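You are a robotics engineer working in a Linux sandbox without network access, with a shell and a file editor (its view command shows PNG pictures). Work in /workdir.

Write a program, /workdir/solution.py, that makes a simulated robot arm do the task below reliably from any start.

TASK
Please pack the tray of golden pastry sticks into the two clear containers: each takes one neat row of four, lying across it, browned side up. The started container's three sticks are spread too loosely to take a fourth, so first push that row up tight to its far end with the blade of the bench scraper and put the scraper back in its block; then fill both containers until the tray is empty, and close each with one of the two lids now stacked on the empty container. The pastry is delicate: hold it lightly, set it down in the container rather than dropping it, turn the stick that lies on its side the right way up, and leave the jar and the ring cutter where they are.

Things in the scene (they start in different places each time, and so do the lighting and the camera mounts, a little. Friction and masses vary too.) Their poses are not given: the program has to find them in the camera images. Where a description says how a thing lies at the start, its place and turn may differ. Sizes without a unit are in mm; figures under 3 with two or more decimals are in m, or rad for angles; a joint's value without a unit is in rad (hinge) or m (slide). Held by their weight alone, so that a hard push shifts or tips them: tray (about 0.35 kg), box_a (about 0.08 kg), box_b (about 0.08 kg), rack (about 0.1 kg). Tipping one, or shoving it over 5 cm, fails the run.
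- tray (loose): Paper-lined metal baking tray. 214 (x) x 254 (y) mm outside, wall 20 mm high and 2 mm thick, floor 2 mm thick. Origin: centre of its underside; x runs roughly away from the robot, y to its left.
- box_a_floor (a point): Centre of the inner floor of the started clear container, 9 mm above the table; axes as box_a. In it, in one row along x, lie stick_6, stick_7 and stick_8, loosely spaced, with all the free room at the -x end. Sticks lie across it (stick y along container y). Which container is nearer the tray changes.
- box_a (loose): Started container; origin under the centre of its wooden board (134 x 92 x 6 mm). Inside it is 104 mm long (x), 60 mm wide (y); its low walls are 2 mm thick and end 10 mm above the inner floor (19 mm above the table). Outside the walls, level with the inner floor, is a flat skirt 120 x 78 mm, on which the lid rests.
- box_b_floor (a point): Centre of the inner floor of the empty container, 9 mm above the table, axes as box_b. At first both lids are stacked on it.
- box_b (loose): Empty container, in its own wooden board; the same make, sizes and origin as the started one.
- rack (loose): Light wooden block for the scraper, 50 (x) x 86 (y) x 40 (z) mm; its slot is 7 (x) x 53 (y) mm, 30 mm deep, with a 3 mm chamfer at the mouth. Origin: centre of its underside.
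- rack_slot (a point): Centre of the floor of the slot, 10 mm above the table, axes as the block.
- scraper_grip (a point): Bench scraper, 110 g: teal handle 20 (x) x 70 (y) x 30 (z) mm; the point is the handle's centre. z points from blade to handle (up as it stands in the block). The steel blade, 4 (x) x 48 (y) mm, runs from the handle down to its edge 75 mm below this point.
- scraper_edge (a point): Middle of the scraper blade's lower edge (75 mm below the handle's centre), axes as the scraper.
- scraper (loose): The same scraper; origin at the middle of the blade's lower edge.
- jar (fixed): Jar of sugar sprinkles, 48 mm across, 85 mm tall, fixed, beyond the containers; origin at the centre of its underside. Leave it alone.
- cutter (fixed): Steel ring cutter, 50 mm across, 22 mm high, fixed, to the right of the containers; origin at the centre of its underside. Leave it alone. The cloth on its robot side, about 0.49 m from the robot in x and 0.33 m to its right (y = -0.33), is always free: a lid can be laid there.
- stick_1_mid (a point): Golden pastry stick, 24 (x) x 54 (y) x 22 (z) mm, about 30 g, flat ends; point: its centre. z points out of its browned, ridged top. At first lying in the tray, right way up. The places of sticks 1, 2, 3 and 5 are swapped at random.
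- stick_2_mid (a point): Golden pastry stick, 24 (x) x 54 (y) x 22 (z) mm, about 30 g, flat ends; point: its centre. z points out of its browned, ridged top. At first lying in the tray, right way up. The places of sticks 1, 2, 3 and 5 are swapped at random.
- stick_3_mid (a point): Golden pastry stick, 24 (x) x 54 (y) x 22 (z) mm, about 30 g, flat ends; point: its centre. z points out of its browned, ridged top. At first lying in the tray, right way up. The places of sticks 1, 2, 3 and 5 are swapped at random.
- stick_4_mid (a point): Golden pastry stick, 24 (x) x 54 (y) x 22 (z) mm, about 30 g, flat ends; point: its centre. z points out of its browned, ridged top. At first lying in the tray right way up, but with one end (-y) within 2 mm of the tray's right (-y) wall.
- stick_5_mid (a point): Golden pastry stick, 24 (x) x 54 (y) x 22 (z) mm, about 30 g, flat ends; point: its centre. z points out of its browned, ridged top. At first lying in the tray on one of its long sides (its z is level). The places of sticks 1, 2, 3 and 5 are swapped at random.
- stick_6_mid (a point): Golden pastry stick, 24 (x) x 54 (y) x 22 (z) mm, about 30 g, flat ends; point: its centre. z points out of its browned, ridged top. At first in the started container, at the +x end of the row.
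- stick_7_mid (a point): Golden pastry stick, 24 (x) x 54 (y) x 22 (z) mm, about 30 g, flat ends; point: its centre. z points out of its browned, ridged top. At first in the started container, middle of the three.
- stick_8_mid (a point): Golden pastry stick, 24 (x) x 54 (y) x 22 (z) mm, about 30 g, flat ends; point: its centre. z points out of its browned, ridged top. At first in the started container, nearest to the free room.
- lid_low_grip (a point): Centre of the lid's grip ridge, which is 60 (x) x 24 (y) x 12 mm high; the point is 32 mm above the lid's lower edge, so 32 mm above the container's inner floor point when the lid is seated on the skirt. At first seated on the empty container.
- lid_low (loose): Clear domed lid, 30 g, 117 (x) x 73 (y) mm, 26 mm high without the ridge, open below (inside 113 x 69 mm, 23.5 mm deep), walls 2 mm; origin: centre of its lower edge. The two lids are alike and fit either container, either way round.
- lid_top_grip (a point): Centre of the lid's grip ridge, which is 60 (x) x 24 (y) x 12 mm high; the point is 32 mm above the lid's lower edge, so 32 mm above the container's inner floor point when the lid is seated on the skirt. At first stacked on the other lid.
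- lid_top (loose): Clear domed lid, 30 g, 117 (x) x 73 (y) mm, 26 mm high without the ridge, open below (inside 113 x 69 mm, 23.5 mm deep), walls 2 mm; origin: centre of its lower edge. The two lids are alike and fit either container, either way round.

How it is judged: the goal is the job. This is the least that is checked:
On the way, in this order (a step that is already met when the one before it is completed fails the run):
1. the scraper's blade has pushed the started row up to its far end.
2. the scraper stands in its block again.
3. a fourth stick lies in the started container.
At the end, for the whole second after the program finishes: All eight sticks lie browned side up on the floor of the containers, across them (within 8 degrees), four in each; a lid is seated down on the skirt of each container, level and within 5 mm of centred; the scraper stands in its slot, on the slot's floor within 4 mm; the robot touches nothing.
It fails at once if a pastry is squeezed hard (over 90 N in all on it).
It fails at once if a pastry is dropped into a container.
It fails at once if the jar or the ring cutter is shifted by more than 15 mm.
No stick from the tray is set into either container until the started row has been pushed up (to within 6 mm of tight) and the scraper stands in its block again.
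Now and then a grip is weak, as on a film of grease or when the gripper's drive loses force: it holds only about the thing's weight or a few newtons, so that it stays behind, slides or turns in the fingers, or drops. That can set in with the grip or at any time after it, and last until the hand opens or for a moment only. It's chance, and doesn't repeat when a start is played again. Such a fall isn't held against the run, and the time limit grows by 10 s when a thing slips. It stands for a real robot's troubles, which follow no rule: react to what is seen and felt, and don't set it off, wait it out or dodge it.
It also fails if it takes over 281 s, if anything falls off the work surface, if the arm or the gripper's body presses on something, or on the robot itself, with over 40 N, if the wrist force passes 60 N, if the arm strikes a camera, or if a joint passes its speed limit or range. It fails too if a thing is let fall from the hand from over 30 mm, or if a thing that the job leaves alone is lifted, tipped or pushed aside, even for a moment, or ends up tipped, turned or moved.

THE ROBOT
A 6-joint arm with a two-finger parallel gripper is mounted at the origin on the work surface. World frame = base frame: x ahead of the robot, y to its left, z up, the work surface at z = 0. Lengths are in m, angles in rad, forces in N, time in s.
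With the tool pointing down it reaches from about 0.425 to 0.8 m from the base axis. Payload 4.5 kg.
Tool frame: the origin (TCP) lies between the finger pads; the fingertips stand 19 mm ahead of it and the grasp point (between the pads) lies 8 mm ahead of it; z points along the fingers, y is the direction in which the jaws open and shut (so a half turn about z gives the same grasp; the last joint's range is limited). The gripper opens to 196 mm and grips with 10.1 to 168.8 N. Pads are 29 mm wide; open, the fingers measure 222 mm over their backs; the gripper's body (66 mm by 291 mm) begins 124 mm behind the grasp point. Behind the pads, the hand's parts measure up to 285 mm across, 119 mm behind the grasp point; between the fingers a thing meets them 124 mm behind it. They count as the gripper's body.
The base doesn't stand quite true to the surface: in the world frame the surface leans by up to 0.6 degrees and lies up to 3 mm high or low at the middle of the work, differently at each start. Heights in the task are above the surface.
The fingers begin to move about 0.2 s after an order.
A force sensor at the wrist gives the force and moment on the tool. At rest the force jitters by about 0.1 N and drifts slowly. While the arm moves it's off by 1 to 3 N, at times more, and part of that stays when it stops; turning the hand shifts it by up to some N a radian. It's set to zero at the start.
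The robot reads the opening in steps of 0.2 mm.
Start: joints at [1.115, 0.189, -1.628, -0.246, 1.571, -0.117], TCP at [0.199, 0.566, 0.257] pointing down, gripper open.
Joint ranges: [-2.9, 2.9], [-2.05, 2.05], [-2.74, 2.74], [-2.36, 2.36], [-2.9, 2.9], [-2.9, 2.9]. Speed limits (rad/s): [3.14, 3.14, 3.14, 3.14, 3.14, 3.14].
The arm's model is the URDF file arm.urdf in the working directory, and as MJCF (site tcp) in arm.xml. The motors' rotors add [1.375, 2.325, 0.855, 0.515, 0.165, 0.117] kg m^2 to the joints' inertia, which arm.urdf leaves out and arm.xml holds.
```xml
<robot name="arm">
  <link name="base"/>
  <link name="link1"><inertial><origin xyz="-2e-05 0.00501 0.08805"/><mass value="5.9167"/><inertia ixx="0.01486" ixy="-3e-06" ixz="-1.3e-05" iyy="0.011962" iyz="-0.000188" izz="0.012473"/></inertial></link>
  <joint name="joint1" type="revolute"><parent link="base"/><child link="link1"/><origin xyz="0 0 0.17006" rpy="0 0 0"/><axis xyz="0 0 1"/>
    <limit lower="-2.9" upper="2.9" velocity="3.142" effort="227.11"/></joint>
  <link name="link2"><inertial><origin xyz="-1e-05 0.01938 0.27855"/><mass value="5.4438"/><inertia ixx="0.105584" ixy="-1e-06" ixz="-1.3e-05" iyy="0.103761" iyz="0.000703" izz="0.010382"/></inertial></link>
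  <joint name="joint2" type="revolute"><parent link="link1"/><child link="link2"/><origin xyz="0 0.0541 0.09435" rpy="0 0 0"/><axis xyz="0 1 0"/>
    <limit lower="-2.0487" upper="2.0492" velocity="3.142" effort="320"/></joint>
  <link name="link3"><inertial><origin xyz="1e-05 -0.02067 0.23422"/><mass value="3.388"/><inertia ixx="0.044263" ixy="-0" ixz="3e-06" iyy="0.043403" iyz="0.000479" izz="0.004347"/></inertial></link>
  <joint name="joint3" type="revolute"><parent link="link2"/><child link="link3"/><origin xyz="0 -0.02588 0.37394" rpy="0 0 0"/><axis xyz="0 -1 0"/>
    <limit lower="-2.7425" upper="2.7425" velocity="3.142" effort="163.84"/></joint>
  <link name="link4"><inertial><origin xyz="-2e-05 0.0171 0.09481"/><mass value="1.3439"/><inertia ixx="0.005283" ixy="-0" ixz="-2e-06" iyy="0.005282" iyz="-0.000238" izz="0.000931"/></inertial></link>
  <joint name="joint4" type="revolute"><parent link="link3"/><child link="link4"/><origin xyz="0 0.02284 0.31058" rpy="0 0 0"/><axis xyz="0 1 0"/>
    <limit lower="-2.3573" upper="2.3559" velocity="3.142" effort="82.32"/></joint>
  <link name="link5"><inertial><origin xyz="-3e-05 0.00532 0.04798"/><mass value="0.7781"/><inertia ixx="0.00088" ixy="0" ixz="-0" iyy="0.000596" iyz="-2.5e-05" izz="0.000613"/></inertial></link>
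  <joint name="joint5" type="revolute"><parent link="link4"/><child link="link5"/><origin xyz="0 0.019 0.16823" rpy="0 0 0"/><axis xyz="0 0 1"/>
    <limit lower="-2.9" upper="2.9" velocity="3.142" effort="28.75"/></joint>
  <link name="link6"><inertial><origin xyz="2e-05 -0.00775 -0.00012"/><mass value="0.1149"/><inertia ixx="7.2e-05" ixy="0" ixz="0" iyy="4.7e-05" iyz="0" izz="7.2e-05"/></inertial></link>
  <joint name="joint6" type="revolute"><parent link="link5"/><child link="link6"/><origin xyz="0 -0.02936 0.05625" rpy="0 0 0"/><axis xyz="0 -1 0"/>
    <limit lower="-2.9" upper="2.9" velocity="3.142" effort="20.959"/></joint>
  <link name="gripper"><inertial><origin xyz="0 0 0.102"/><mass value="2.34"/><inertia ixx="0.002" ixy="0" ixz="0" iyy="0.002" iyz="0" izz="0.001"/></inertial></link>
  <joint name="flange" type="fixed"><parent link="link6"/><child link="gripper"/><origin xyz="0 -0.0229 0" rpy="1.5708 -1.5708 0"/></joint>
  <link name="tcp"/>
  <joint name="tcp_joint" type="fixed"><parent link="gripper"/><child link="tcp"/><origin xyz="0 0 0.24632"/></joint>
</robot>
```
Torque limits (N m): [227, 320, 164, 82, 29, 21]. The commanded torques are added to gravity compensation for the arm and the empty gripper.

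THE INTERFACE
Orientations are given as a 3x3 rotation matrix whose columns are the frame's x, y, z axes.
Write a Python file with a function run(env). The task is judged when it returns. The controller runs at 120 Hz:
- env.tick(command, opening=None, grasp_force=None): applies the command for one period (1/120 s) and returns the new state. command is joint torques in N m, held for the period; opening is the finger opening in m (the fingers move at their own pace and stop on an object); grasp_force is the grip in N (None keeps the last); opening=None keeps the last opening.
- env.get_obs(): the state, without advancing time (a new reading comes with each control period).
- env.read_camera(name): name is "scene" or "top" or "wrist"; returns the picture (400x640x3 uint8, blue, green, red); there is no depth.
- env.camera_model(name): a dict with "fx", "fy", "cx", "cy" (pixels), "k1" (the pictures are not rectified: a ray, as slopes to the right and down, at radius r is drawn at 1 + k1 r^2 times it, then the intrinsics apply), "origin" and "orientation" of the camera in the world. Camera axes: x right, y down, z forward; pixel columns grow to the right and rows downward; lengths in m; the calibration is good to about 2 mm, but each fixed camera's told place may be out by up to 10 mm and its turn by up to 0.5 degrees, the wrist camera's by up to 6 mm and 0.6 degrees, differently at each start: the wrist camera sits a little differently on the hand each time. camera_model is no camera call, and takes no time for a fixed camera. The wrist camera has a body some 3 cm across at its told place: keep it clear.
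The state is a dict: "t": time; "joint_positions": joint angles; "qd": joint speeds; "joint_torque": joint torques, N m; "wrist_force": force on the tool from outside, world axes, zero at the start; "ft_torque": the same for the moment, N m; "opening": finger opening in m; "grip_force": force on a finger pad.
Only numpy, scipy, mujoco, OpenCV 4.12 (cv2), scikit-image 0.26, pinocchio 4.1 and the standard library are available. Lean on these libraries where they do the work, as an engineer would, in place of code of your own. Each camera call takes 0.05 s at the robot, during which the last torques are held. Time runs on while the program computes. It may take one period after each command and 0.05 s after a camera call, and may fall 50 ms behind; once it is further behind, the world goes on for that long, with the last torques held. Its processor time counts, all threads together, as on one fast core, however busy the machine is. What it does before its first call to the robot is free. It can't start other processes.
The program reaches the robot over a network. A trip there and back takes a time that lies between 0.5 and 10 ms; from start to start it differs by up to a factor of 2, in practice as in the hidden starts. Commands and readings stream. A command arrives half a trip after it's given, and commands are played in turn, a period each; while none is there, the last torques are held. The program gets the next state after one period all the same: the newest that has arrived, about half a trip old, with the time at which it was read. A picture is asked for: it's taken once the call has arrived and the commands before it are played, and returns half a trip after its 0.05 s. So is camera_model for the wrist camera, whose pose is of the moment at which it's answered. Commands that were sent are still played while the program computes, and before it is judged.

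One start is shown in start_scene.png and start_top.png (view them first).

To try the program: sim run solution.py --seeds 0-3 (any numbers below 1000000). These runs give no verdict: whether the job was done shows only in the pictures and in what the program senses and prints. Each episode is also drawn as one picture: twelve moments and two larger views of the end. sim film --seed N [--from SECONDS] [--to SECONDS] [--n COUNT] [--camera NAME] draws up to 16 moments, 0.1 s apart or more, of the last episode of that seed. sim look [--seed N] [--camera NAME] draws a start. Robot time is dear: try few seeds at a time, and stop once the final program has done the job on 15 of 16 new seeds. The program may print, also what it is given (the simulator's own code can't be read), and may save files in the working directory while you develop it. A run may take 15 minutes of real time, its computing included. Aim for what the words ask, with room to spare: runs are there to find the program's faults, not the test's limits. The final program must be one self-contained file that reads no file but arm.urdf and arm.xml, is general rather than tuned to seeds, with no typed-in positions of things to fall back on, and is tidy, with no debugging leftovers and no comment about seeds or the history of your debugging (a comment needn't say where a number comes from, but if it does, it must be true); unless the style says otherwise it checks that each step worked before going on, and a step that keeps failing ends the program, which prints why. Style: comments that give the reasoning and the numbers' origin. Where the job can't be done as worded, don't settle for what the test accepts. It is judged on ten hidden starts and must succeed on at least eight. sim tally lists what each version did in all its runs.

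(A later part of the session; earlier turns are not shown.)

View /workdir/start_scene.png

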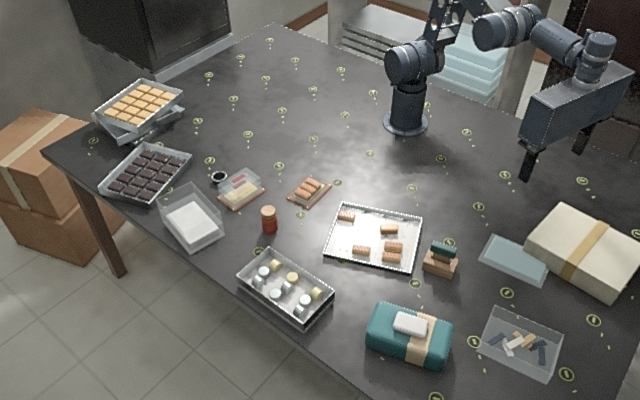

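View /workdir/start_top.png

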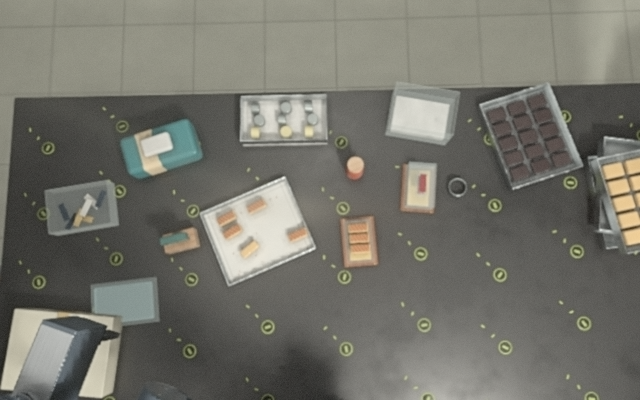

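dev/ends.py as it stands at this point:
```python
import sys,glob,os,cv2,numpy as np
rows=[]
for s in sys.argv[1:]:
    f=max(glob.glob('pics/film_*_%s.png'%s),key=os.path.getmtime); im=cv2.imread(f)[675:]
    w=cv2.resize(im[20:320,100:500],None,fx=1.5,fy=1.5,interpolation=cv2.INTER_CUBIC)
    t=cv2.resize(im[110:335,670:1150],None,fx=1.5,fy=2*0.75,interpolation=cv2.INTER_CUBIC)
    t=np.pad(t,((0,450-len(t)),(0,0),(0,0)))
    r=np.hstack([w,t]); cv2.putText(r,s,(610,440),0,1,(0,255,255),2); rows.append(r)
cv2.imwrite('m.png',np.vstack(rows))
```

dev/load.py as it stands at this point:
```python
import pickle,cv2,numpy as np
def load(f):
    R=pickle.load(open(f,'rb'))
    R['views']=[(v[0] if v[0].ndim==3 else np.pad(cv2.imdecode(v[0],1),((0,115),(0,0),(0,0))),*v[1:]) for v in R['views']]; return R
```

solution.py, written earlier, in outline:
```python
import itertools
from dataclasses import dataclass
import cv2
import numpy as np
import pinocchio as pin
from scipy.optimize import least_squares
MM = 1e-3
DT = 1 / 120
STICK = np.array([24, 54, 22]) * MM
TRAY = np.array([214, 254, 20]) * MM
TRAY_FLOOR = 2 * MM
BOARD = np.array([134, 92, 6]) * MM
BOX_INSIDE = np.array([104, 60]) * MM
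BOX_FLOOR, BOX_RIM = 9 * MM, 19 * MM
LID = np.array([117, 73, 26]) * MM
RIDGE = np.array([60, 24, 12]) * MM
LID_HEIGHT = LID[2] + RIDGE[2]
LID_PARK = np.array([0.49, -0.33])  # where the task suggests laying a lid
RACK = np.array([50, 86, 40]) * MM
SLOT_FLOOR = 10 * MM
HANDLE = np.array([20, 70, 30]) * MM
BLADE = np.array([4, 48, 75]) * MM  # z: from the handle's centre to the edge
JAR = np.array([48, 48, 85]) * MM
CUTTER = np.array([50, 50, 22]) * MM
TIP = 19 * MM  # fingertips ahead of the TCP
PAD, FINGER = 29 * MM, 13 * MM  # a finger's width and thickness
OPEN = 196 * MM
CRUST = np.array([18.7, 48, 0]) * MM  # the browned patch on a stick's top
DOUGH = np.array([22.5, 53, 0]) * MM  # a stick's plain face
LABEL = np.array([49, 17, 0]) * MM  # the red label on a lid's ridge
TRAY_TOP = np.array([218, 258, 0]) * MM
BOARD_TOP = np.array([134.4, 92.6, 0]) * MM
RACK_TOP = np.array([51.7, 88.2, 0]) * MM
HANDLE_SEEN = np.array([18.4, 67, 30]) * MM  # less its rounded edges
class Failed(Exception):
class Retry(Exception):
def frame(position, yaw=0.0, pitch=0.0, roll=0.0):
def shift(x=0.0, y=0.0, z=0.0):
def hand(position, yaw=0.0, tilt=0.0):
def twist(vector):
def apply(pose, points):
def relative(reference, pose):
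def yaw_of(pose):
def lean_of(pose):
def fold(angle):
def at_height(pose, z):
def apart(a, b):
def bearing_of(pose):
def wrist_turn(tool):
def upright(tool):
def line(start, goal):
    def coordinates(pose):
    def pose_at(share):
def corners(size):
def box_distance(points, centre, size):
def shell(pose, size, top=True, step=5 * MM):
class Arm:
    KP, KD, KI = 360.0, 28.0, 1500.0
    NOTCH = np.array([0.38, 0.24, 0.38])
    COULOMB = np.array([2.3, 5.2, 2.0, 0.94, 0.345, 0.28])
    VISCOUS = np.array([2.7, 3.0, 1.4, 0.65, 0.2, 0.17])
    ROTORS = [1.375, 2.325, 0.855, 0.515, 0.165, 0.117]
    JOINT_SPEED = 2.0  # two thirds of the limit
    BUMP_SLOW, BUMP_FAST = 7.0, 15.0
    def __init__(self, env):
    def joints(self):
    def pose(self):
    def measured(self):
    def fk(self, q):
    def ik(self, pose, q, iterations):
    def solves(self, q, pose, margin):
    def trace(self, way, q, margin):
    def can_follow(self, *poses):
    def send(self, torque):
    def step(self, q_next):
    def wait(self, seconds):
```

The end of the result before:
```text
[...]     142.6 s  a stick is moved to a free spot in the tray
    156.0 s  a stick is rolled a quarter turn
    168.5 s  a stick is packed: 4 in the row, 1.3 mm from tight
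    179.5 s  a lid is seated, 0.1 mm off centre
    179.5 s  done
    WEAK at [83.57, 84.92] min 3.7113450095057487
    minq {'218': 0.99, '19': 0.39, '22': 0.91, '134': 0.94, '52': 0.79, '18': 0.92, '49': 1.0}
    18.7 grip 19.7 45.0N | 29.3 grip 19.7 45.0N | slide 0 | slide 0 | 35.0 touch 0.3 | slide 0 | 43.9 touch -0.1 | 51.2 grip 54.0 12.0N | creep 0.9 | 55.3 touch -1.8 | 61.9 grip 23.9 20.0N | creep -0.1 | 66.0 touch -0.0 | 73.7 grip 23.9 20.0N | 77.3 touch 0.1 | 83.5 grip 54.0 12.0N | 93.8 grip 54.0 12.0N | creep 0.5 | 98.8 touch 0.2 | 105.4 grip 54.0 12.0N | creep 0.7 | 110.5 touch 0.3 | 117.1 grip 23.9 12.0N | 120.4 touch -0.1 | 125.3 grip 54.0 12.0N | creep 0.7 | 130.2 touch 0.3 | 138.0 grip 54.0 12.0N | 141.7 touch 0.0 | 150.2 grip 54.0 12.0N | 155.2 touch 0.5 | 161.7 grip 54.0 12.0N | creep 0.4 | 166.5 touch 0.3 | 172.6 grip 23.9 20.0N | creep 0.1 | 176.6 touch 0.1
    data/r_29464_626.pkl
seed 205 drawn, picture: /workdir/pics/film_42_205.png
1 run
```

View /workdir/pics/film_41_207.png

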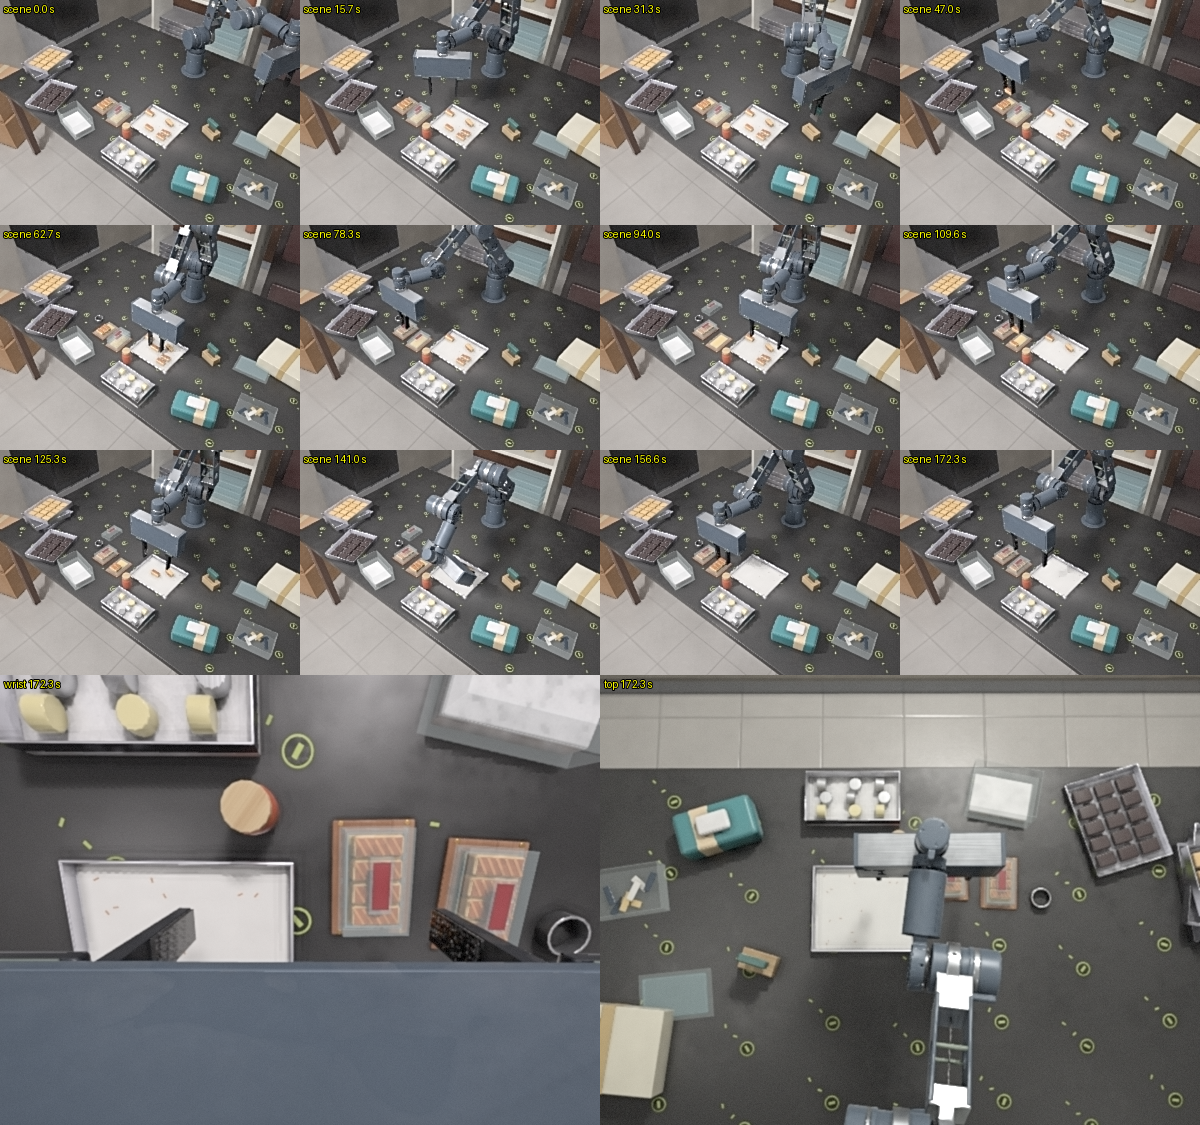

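```bash
cd /workdir && cat > dev/t_thr.py <<'E'
import sys,glob; sys.path[:0]=['/workdir','/workdir/dev']
from solution import *; import pickle
np.set_printoptions(precision=1,suppress=True,linewidth=200)
for fn in sorted(glob.glob('data/r_*.pkl'))[-8:]:
    R=pickle.load(open(fn,'rb')); last={}
    for vs,ch,p0,p,size,q in R['fits']:
        if np.allclose(size,LABEL) and len(vs)==2: last[tuple(vs)]=(p[2,3]*1000,q)
    fl=np.array([38,47,73])
    print(fn,'lid dz',np.array([z-fl[abs(fl-z).argmin()] for z,q in last.values()]),'q min %.2f'%min(q for z,q in last.values()),
      'low crust q',sorted(round(float(q),2) for vs,ch,p0,p,size,q in R['fits'] if np.allclose(size,CRUST) and len(vs)==1 and .3<q<.8),
      'dough',sorted(round(float(q),2) for vs,ch,p0,p,size,q in R['fits'] if np.allclose(size,DOUGH) and len(vs)==1 and .3<q<.8))
E
python3 dev/t_thr.py
```

```text
Traceback (most recent call last):
  File "/workdir/dev/t_thr.py", line 9, in <module>
    print(fn,'lid dz',np.array([z-fl[abs(fl-z).argmin()] for z,q in last.values()]),'q min %.2f'%min(q for z,q in last.values()),
                                                                                                 ~~~^^^^^^^^^^^^^^^^^^^^^^^^^^^^
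ValueError: min() iterable argument is empty
```

```bash
cd /workdir && sed -i 's/min(q for z,q in last.values())/min([q for z,q in last.values()],default=9)/' dev/t_thr.py && python3 dev/t_thr.py
```

```text
data/r_27232_201.pkl lid dz [] q min 9.00 low crust q [0.35, 0.36, 0.44, 0.47, 0.48] dough []
data/r_27505_82.pkl lid dz [-1.  -0.6 -0.3 -0.4 -0.9] q min 0.97 low crust q [] dough [0.69, 0.69, 0.7, 0.72, 0.72, 0.73, 0.77]
data/r_27507_355.pkl lid dz [ 0.2 -0.2  0.1  0.2 -0.1] q min 0.95 low crust q [0.3, 0.33, 0.35, 0.36, 0.38, 0.38, 0.39, 0.39, 0.39, 0.42, 0.44] dough []
data/r_27507_726.pkl lid dz [ 0.2 -0.2  0.1  0.1 -0.4] q min 0.96 low crust q [0.38, 0.38, 0.39, 0.39] dough []
data/r_27514_32.pkl lid dz [-0.3 -0.4  0.3  1.2 -0.3] q min 0.96 low crust q [0.75, 0.75] dough []
data/r_28206_265.pkl lid dz [-0.4  0.1  0.1 -0.2 -0.   0.7 -0.4] q min 0.92 low crust q [] dough []
data/r_28674_310.pkl lid dz [-0.2  0.1  0.4] q min 0.97 low crust q [0.38, 0.41] dough []
data/r_29464_626.pkl lid dz [ 0.1 -0.2  0.   0.3  0.2] q min 0.98 low crust q [0.39, 0.39, 0.41, 0.42, 0.42, 0.44, 0.44, 0.44, 0.45, 0.45, 0.45, 0.45, 0.47] dough []
```

```bash
cd /workdir && cat > dev/t_false.py <<'E'
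import sys,glob; sys.path[:0]=['/workdir','/workdir/dev']
from solution import *; import pickle
np.set_printoptions(precision=0,suppress=True,linewidth=200)
for fn in sorted(glob.glob('data/r_*.pkl'))[-14:]:
    R=pickle.load(open(fn,'rb')); ref=None; out=[]
    for vs,ch,p0,p,size,q in R['fits']:
        if size[0]>0.13: ref=(vs,p,'box' if size[0]<.14 else 'tray')
        if np.allclose(size,CRUST) and len(vs)==1 and .3<q<.7 and ref and ref[0]==vs: out.append((ref[2],round(float(q),2),(relative(ref[1],p)[:2,3]*1000).round().tolist()))
    print(fn,sorted(out,key=lambda o:-o[1])[:4])
E
python3 dev/t_false.py
```

```text
data/r_26302_603.pkl []
data/r_26836_603.pkl []
data/r_26840_201.pkl [('box', 0.45, [-53.0, 20.0]), ('box', 0.45, [-53.0, -19.0]), ('box', 0.44, [-53.0, -19.0]), ('box', 0.44, [-53.0, 19.0])]
data/r_26961_201.pkl [('box', 0.45, [-53.0, 20.0]), ('box', 0.39, [-53.0, -18.0])]
data/r_27062_201.pkl [('box', 0.45, [-53.0, 20.0]), ('box', 0.44, [-53.0, -19.0])]
data/r_27112_791.pkl [('box', 0.41, [-54.0, 8.0]), ('box', 0.36, [-54.0, 8.0]), ('box', 0.36, [-54.0, 8.0])]
data/r_27232_201.pkl [('box', 0.48, [-53.0, 19.0]), ('box', 0.47, [-53.0, -19.0]), ('box', 0.44, [-53.0, 19.0]), ('box', 0.36, [-54.0, 19.0])]
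data/r_27505_82.pkl []
data/r_27507_355.pkl [('box', 0.44, [-54.0, -19.0]), ('box', 0.42, [-54.0, 20.0]), ('box', 0.39, [-54.0, -19.0]), ('box', 0.39, [53.0, -20.0])]
data/r_27507_726.pkl [('box', 0.39, [-53.0, -8.0]), ('box', 0.39, [-53.0, -7.0]), ('box', 0.38, [-53.0, -7.0]), ('box', 0.38, [-53.0, -7.0])]
data/r_27514_32.pkl []
data/r_28206_265.pkl []
data/r_28674_310.pkl [('box', 0.41, [-42.0, 7.0]), ('box', 0.38, [-54.0, -8.0])]
data/r_29464_626.pkl [('box', 0.47, [-53.0, -19.0]), ('box', 0.45, [-53.0, 19.0]), ('box', 0.45, [-53.0, 19.0]), ('box', 0.45, [-53.0, 19.0])]
```

```bash
cd /workdir && md5sum solution.py; sim run solution.py --seeds 300-303; sim tally | grep stands; python3 dev/ends.py 300 301 302 303
```

View /workdir/m.png

```text
eb6a1a1a112f511d92a2b8752223fe6a  solution.py
seed 300: ran (158.36 s, 3.01 s of it while the program computed)
  peaks (forces smoothed over 0.04 s; joint_speed as a share of its limit): {'wrist_N': 6.7, 'joint_speed': 0.64}
  printed:
     13.1 s  calibrated to 0.33 mm
     41.3 s  the row is 0.0 mm from tight, the scraper stands in its block
     51.8 s  a stick is packed: 4 in the row, 0.5 mm from tight
     64.4 s  a lid is seated, 0.3 mm off centre
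     87.0 s  a stick is packed: 1 in the row, 0.9 mm from tight
     98.0 s  a stick is packed: 2 in the row, 0.9 mm from tight
    105.8 s  a stick is moved to a free spot in the tray
    116.3 s  a stick is packed: 3 in the row, 1.0 mm from tight
    130.6 s  a stick is rolled a quarter turn
    143.5 s  a stick is packed: 4 in the row, 1.1 mm from tight
    156.8 s  a lid is seated, 0.1 mm off centre
    156.8 s  done
seed 301: ran (165.56 s, 3.22 s of it while the program computed)
  peaks (forces smoothed over 0.04 s; joint_speed as a share of its limit): {'wrist_N': 6.73, 'joint_speed': 0.64}
  printed:
     11.6 s  calibrated to 0.31 mm
     37.0 s  the row is 0.3 mm from tight, the scraper stands in its block
     41.9 s  filling: it slipped out of the fingers
     57.2 s  a stick is packed: 4 in the row, 0.8 mm from tight
     69.4 s  a lid is seated, 0.1 mm off centre
     92.5 s  a stick is packed: 1 in the row, 0.9 mm from tight
    104.2 s  a stick is packed: 2 in the row, 0.7 mm from tight
    112.0 s  a stick is moved to a free spot in the tray
    122.4 s  filling: the stick does not lie as it should
    139.5 s  a stick is rolled a quarter turn
    151.2 s  a stick is packed: 4 in the row, 1.0 mm from tight
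    164.0 s  a lid is seated, 0.5 mm off centre
    164.0 s  done
seed 302: ran (140.19 s, 2.63 s of it while the program computed)
  peaks (forces smoothed over 0.04 s; joint_speed as a share of its limit): {'wrist_N': 6.67, 'joint_speed': 0.62}
  printed:
     11.5 s  calibrated to 0.16 mm
     37.5 s  the row is 0.2 mm from tight, the scraper stands in its block
     47.3 s  a stick is packed: 4 in the row, 0.9 mm from tight
     58.5 s  a lid is seated, 0.6 mm off centre
     75.8 s  filling: the held stick's outline does not fit (0 %)
     91.4 s  filling: the held stick's outline does not fit (0 %)
    107.1 s  filling: the held stick's outline does not fit (0 %)
    122.7 s  filling: the held stick's outline does not fit (0 %)
    138.3 s  filling: the held stick's outline does not fit (0 %)
    138.7 s  stopped: filling went wrong 5 times
seed 303: ran (153.73 s, 2.97 s of it while the program computed)
  peaks (forces smoothed over 0.04 s; joint_speed as a share of its limit): {'wrist_N': 6.48, 'joint_speed': 0.64}
  printed:
     13.1 s  calibrated to 0.27 mm
     40.0 s  the row is 0.2 mm from tight, the scraper stands in its block
     50.8 s  a stick is packed: 4 in the row, 1.1 mm from tight
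     63.0 s  a lid is seated, 0.4 mm off centre
     84.6 s  a stick is packed: 1 in the row, 0.9 mm from tight
     95.3 s  a stick is packed: 2 in the row, 1.2 mm from tight
    103.2 s  a stick is moved to a free spot in the tray
    113.5 s  a stick is packed: 3 in the row, 1.0 mm from tight
    127.4 s  a stick is rolled a quarter turn
    139.2 s  a stick is packed: 4 in the row, 1.0 mm from tight
    152.2 s  a lid is seated, 0.5 mm off centre
    152.2 s  done
seed 300 drawn, picture: /workdir/pics/film_46_300.png
seed 301 drawn, picture: /workdir/pics/film_46_301.png
seed 302 drawn, picture: /workdir/pics/film_46_302.png
seed 303 drawn, picture: /workdir/pics/film_46_303.png
4 run
version 15, solution.py as it stands: 4 runs, on seeds 300-303; peak wrist force 7 N, highest fall 3 mm, largest shift of a thing to be left alone 0 mm
```

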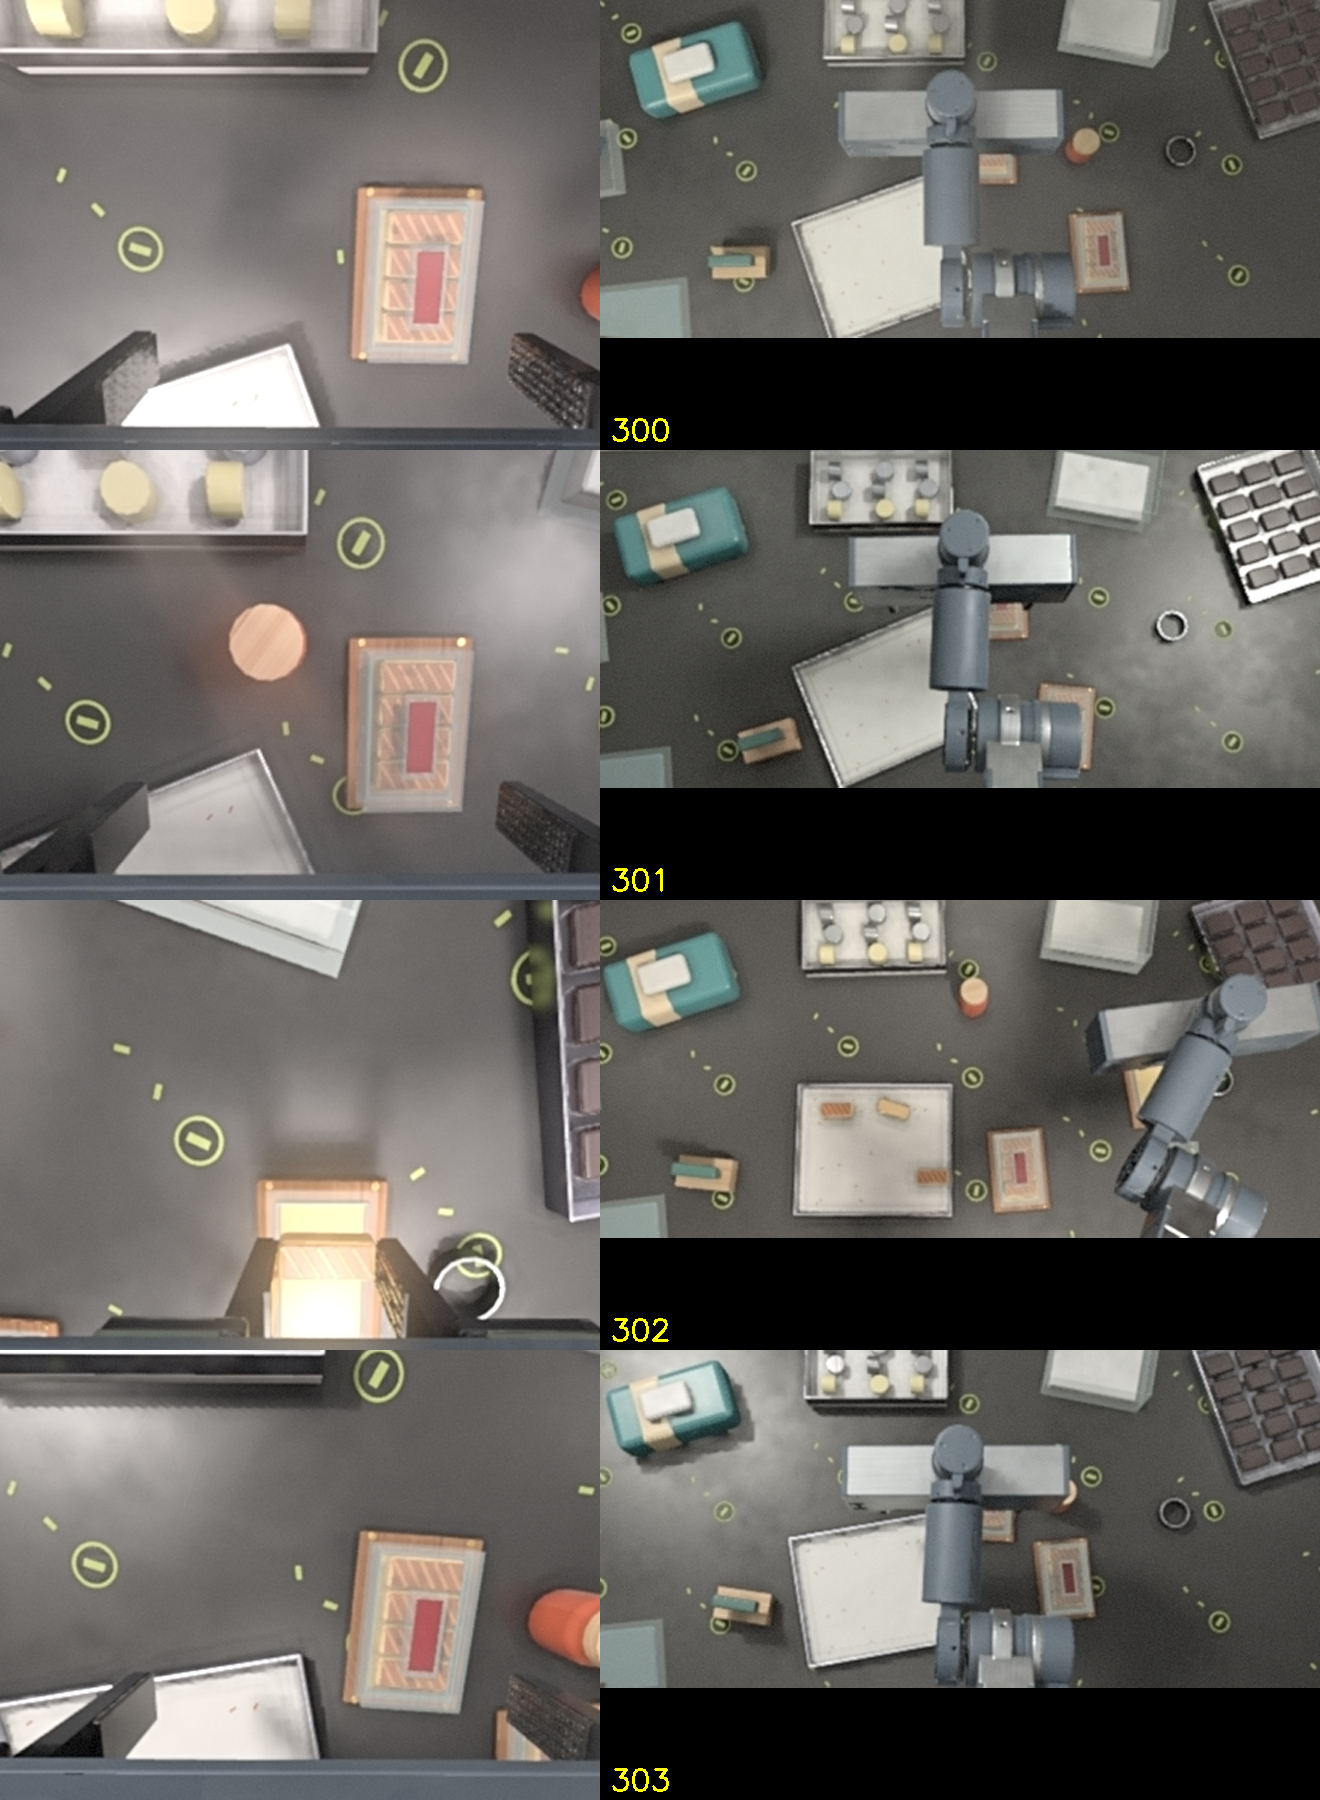

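```bash
cd /workdir && sim film --seed 301 --from 122.2 --to 123.6 --n 2 --camera wrist; sim film --seed 302 --from 68.0 --to 75.7 --n 2 --camera wrist; python3 -c "
import cv2,glob,os,numpy as np
fs=[max(glob.glob('pics/part_*_%d.png'%s),key=os.path.getmtime) for s in (301,302)]
cv2.imwrite('m.png',cv2.resize(np.vstack([cv2.imread(f)[:310] for f in fs]),None,fx=1.4,fy=1.4,interpolation=cv2.INTER_CUBIC))"
```

View /workdir/m.png

```text
picture: /workdir/pics/part_19_301.png
picture: /workdir/pics/part_20_302.png
```

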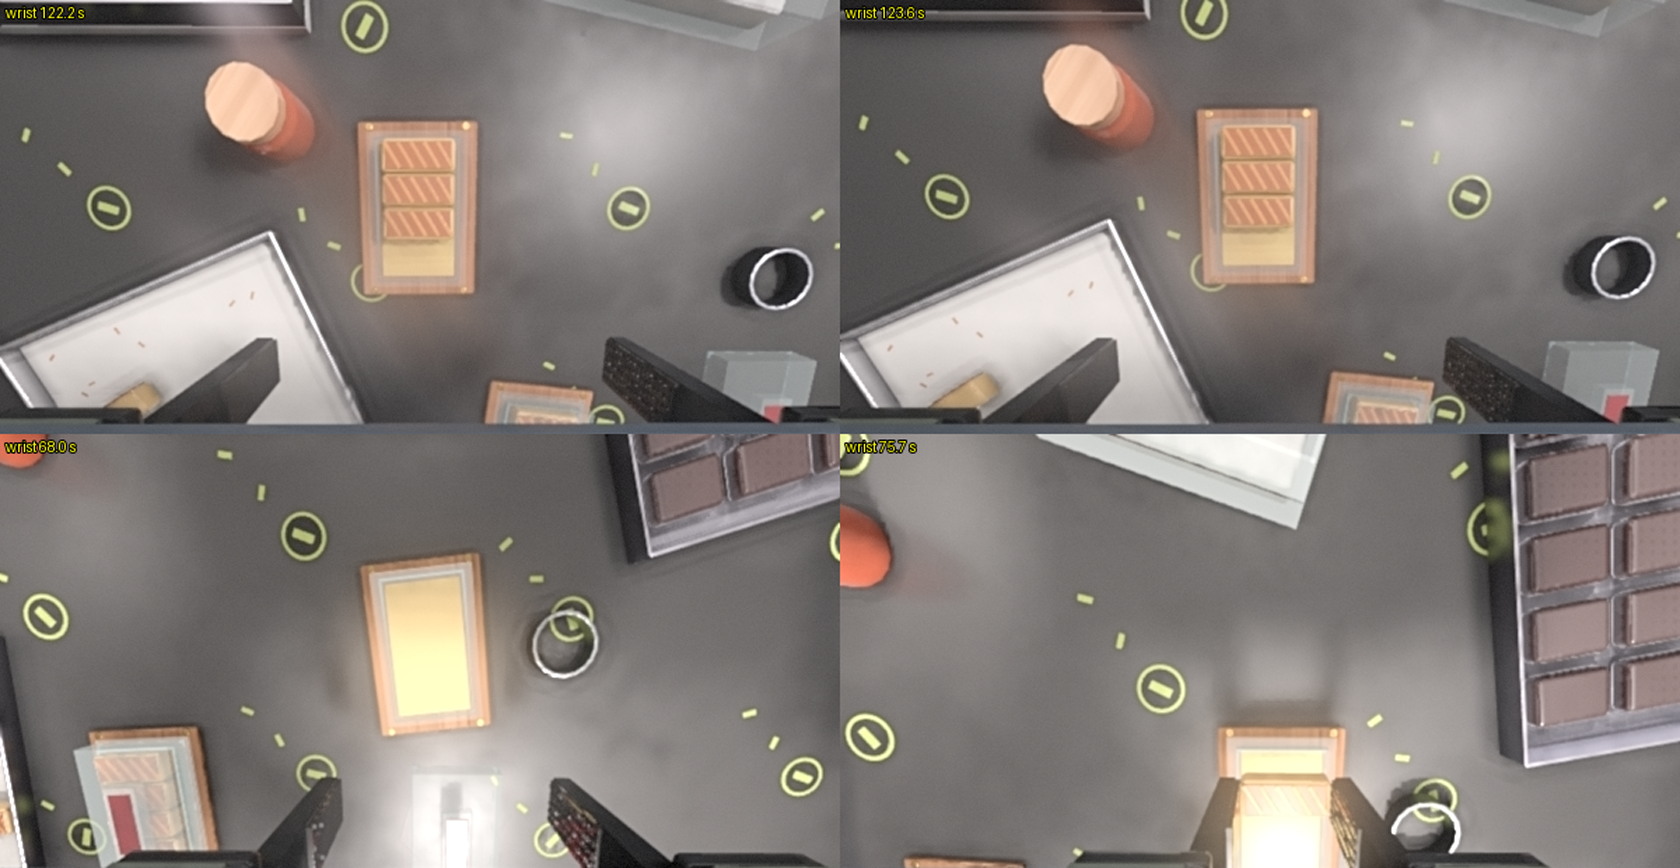

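```bash
cd /workdir && cat > dev/t_row.py <<'E'
import sys,glob; sys.path[:0]=['/workdir','/workdir/dev']
from solution import *; from load import load
out=[]
for fn in sorted(glob.glob('data/r_*.pkl'))[-14:]:
    R=load(fn)
    for vs,ch,p0,p,size,q in R['fits']:
        if 0.13<size[0]<0.14 and len(vs)==1 and q>.8:
            v=View(*R['views'][vs[0]][:5]); floor=at_height(p,BOX_FLOOR)
            found=search(v,'crust',CRUST,(*p[:2,3],BOX_FLOOR+STICK[2]),(55*MM,20*MM),turns(15,5,yaw_of(p)),least=0.1)
            res=[(s,fit([v],'brown',c,CRUST)) for c,s in found]
            good=[s for s,(c,q) in res if q>.7 and abs(relative(floor,c)[0,3])<.0415]
            bad=[(round(float(s),2),round(float(q),2),round(relative(floor,c)[0,3]*1000),round(relative(floor,c)[1,3]*1000)) for s,(c,q) in res if q<=.7 and (np.abs(relative(floor,c)[:2,3])<(.0415,.0045)).all()]
            if good: out.append((min(good),fn,vs[0],v,p,len(good),bad))
out.sort(key=lambda o:o[0])
for o in out[:8]+out[-2:]: print(round(o[0],2),o[1],o[2],o[5],o[6])
print('bad',sorted([b for o in out for b in o[6]],key=lambda b:-b[1])[:10])
g=lambda a:cv2.cvtColor(np.clip(a,0,255).astype(np.uint8),cv2.COLOR_GRAY2BGR)
rows=[]
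for o in out[:2]+out[-1:]:
    v=o[3]; u=v.project(o[4][:3,3]).astype(int); sl=np.s_[max(u[1]-80,0):max(u[1]-80,0)+160,u[0]-60:u[0]+60]
    rows.append(np.hstack([g(x[sl]) for x in (v.bright,v.brown*6+60,v.hue*600+60,v.likeness('crust')*255)]))
cv2.imwrite('m.png',cv2.resize(np.vstack(rows),None,fx=2.5,fy=2.5))
E
python3 dev/t_row.py
```

View /workdir/m.png

```text
0.47 data/r_27507_355.pkl 45 4 []
0.49 data/r_27507_355.pkl 36 3 []
0.5 data/r_26840_201.pkl 19 4 []
0.51 data/r_26840_201.pkl 15 3 []
0.51 data/r_28206_265.pkl 24 4 []
0.52 data/r_29464_626.pkl 43 3 []
0.52 data/r_27232_201.pkl 30 3 []
0.53 data/r_28206_265.pkl 29 4 []
0.79 data/r_28206_265.pkl 40 1 []
0.81 data/r_27507_726.pkl 29 1 []
bad []
```

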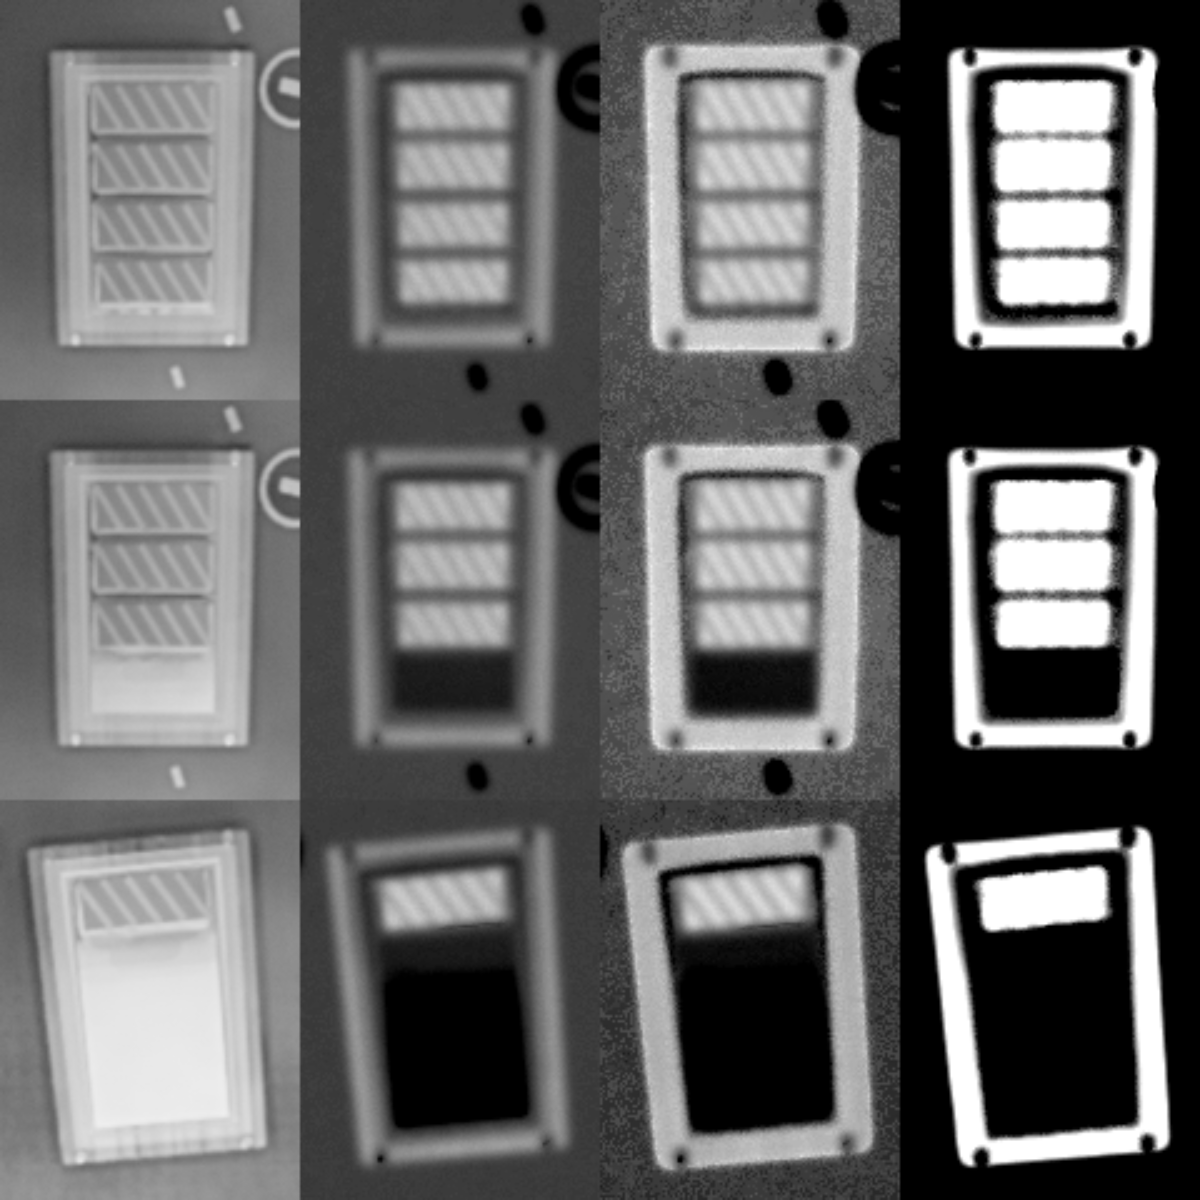

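```bash
cd /workdir && cat > dev/t_row2.py <<'E'
import sys,glob; sys.path[:0]=['/workdir','/workdir/dev']
from solution import *; from load import load
import solution as S
L0=View.likeness
def lk(hi):
    def f(s,kind):
        if kind!='crust': return L0(s,kind)
        return L0(s,'warm')*ramp(s.hue,0.06,hi)*ramp(-s.hue,-0.42,-0.33)
    return f
cases=[]
for fn in sorted(glob.glob('data/r_*.pkl'))[-9:]:
    R=load(fn)
    for vs,ch,p0,p,size,q in R['fits']:
        if size[0]>0.13 and len(vs)==1 and q>.8: cases.append((R['views'][vs[0]][:5],p,size[0]>.14))
def row(v,p,least):
    floor=at_height(p,BOX_FLOOR); st=[]
    for c,s in search(v,'crust',CRUST,(*p[:2,3],BOX_FLOOR+STICK[2]),(55*MM,20*MM),turns(15,5,yaw_of(p)),least=least):
        c,q=fit([v],'brown',c,CRUST)
        if q>.55 and all(apart(c,o)>.018 for o in st): st.append(c)
    return sorted(relative(floor,c)[0,3] for c in st if (np.abs(relative(floor,c)[:2,3])<(.0415,.0045)).all())
def tray(v,p):
    return sorted((s.kind,round(s.face[0,3],3)) for s in find_sticks(v,p[:2,3],np.abs(p[:2,:2])@TRAY[:2]/2,TRAY_FLOOR) if box_distance(relative(p,s.face)[:2,3],0,TRAY[:2])<-.009)
def tint(a,t):
    v=View(*a); v.brown=v.brown+np.float32(t)*np.maximum(v.warm,0); v.hue=v.brown/np.maximum(v.warm,20); return v
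box=[c for c in cases if not c[2]]; tr=[c for c in cases if c[2]]
truth=[row(View(*a),p,.3) for a,p,_ in box]; tt=[[k for k,_ in tray(View(*a),p)] for a,p,_ in tr]
print(len(box),len(tr))
for hi,least in((.16,.4),(.16,.15),(.22,.4),(.22,.2),(.22,.15)):
    View.likeness=lk(hi); o=[]
    for t in(-.07,-.04,0,.02,.04,.06,.08):
        o.append(sum(not(len(r:=row(tint(a,t),p,least))==len(T) and np.allclose(r,T,atol=.001)) for (a,p,_),T in zip(box,truth)))
    print(hi,least,'box wrong',o, 'tray wrong',[sum([k for k,_ in tray(tint(a,t),p)]!=T for (a,p,_),T in zip(tr,tt)) for t in(-.06,-.04,-.02,0,.02,.04,.06)] if least==.4 else '')
E
python3 dev/t_row2.py
```

```text
61 58
0.16 0.4 box wrong [0, 0, 0, 7, 24, 36, 42] tray wrong [24, 0, 0, 0, 0, 0, 0]
0.16 0.15 box wrong [0, 0, 0, 0, 2, 3, 11] tray wrong 
0.22 0.4 box wrong [1, 0, 0, 0, 0, 12, 35] tray wrong [24, 0, 0, 0, 0, 0, 0]
0.22 0.2 box wrong [0, 0, 0, 0, 0, 0, 2] tray wrong 
0.22 0.15 box wrong [0, 0, 0, 0, 0, 0, 2] tray wrong
```

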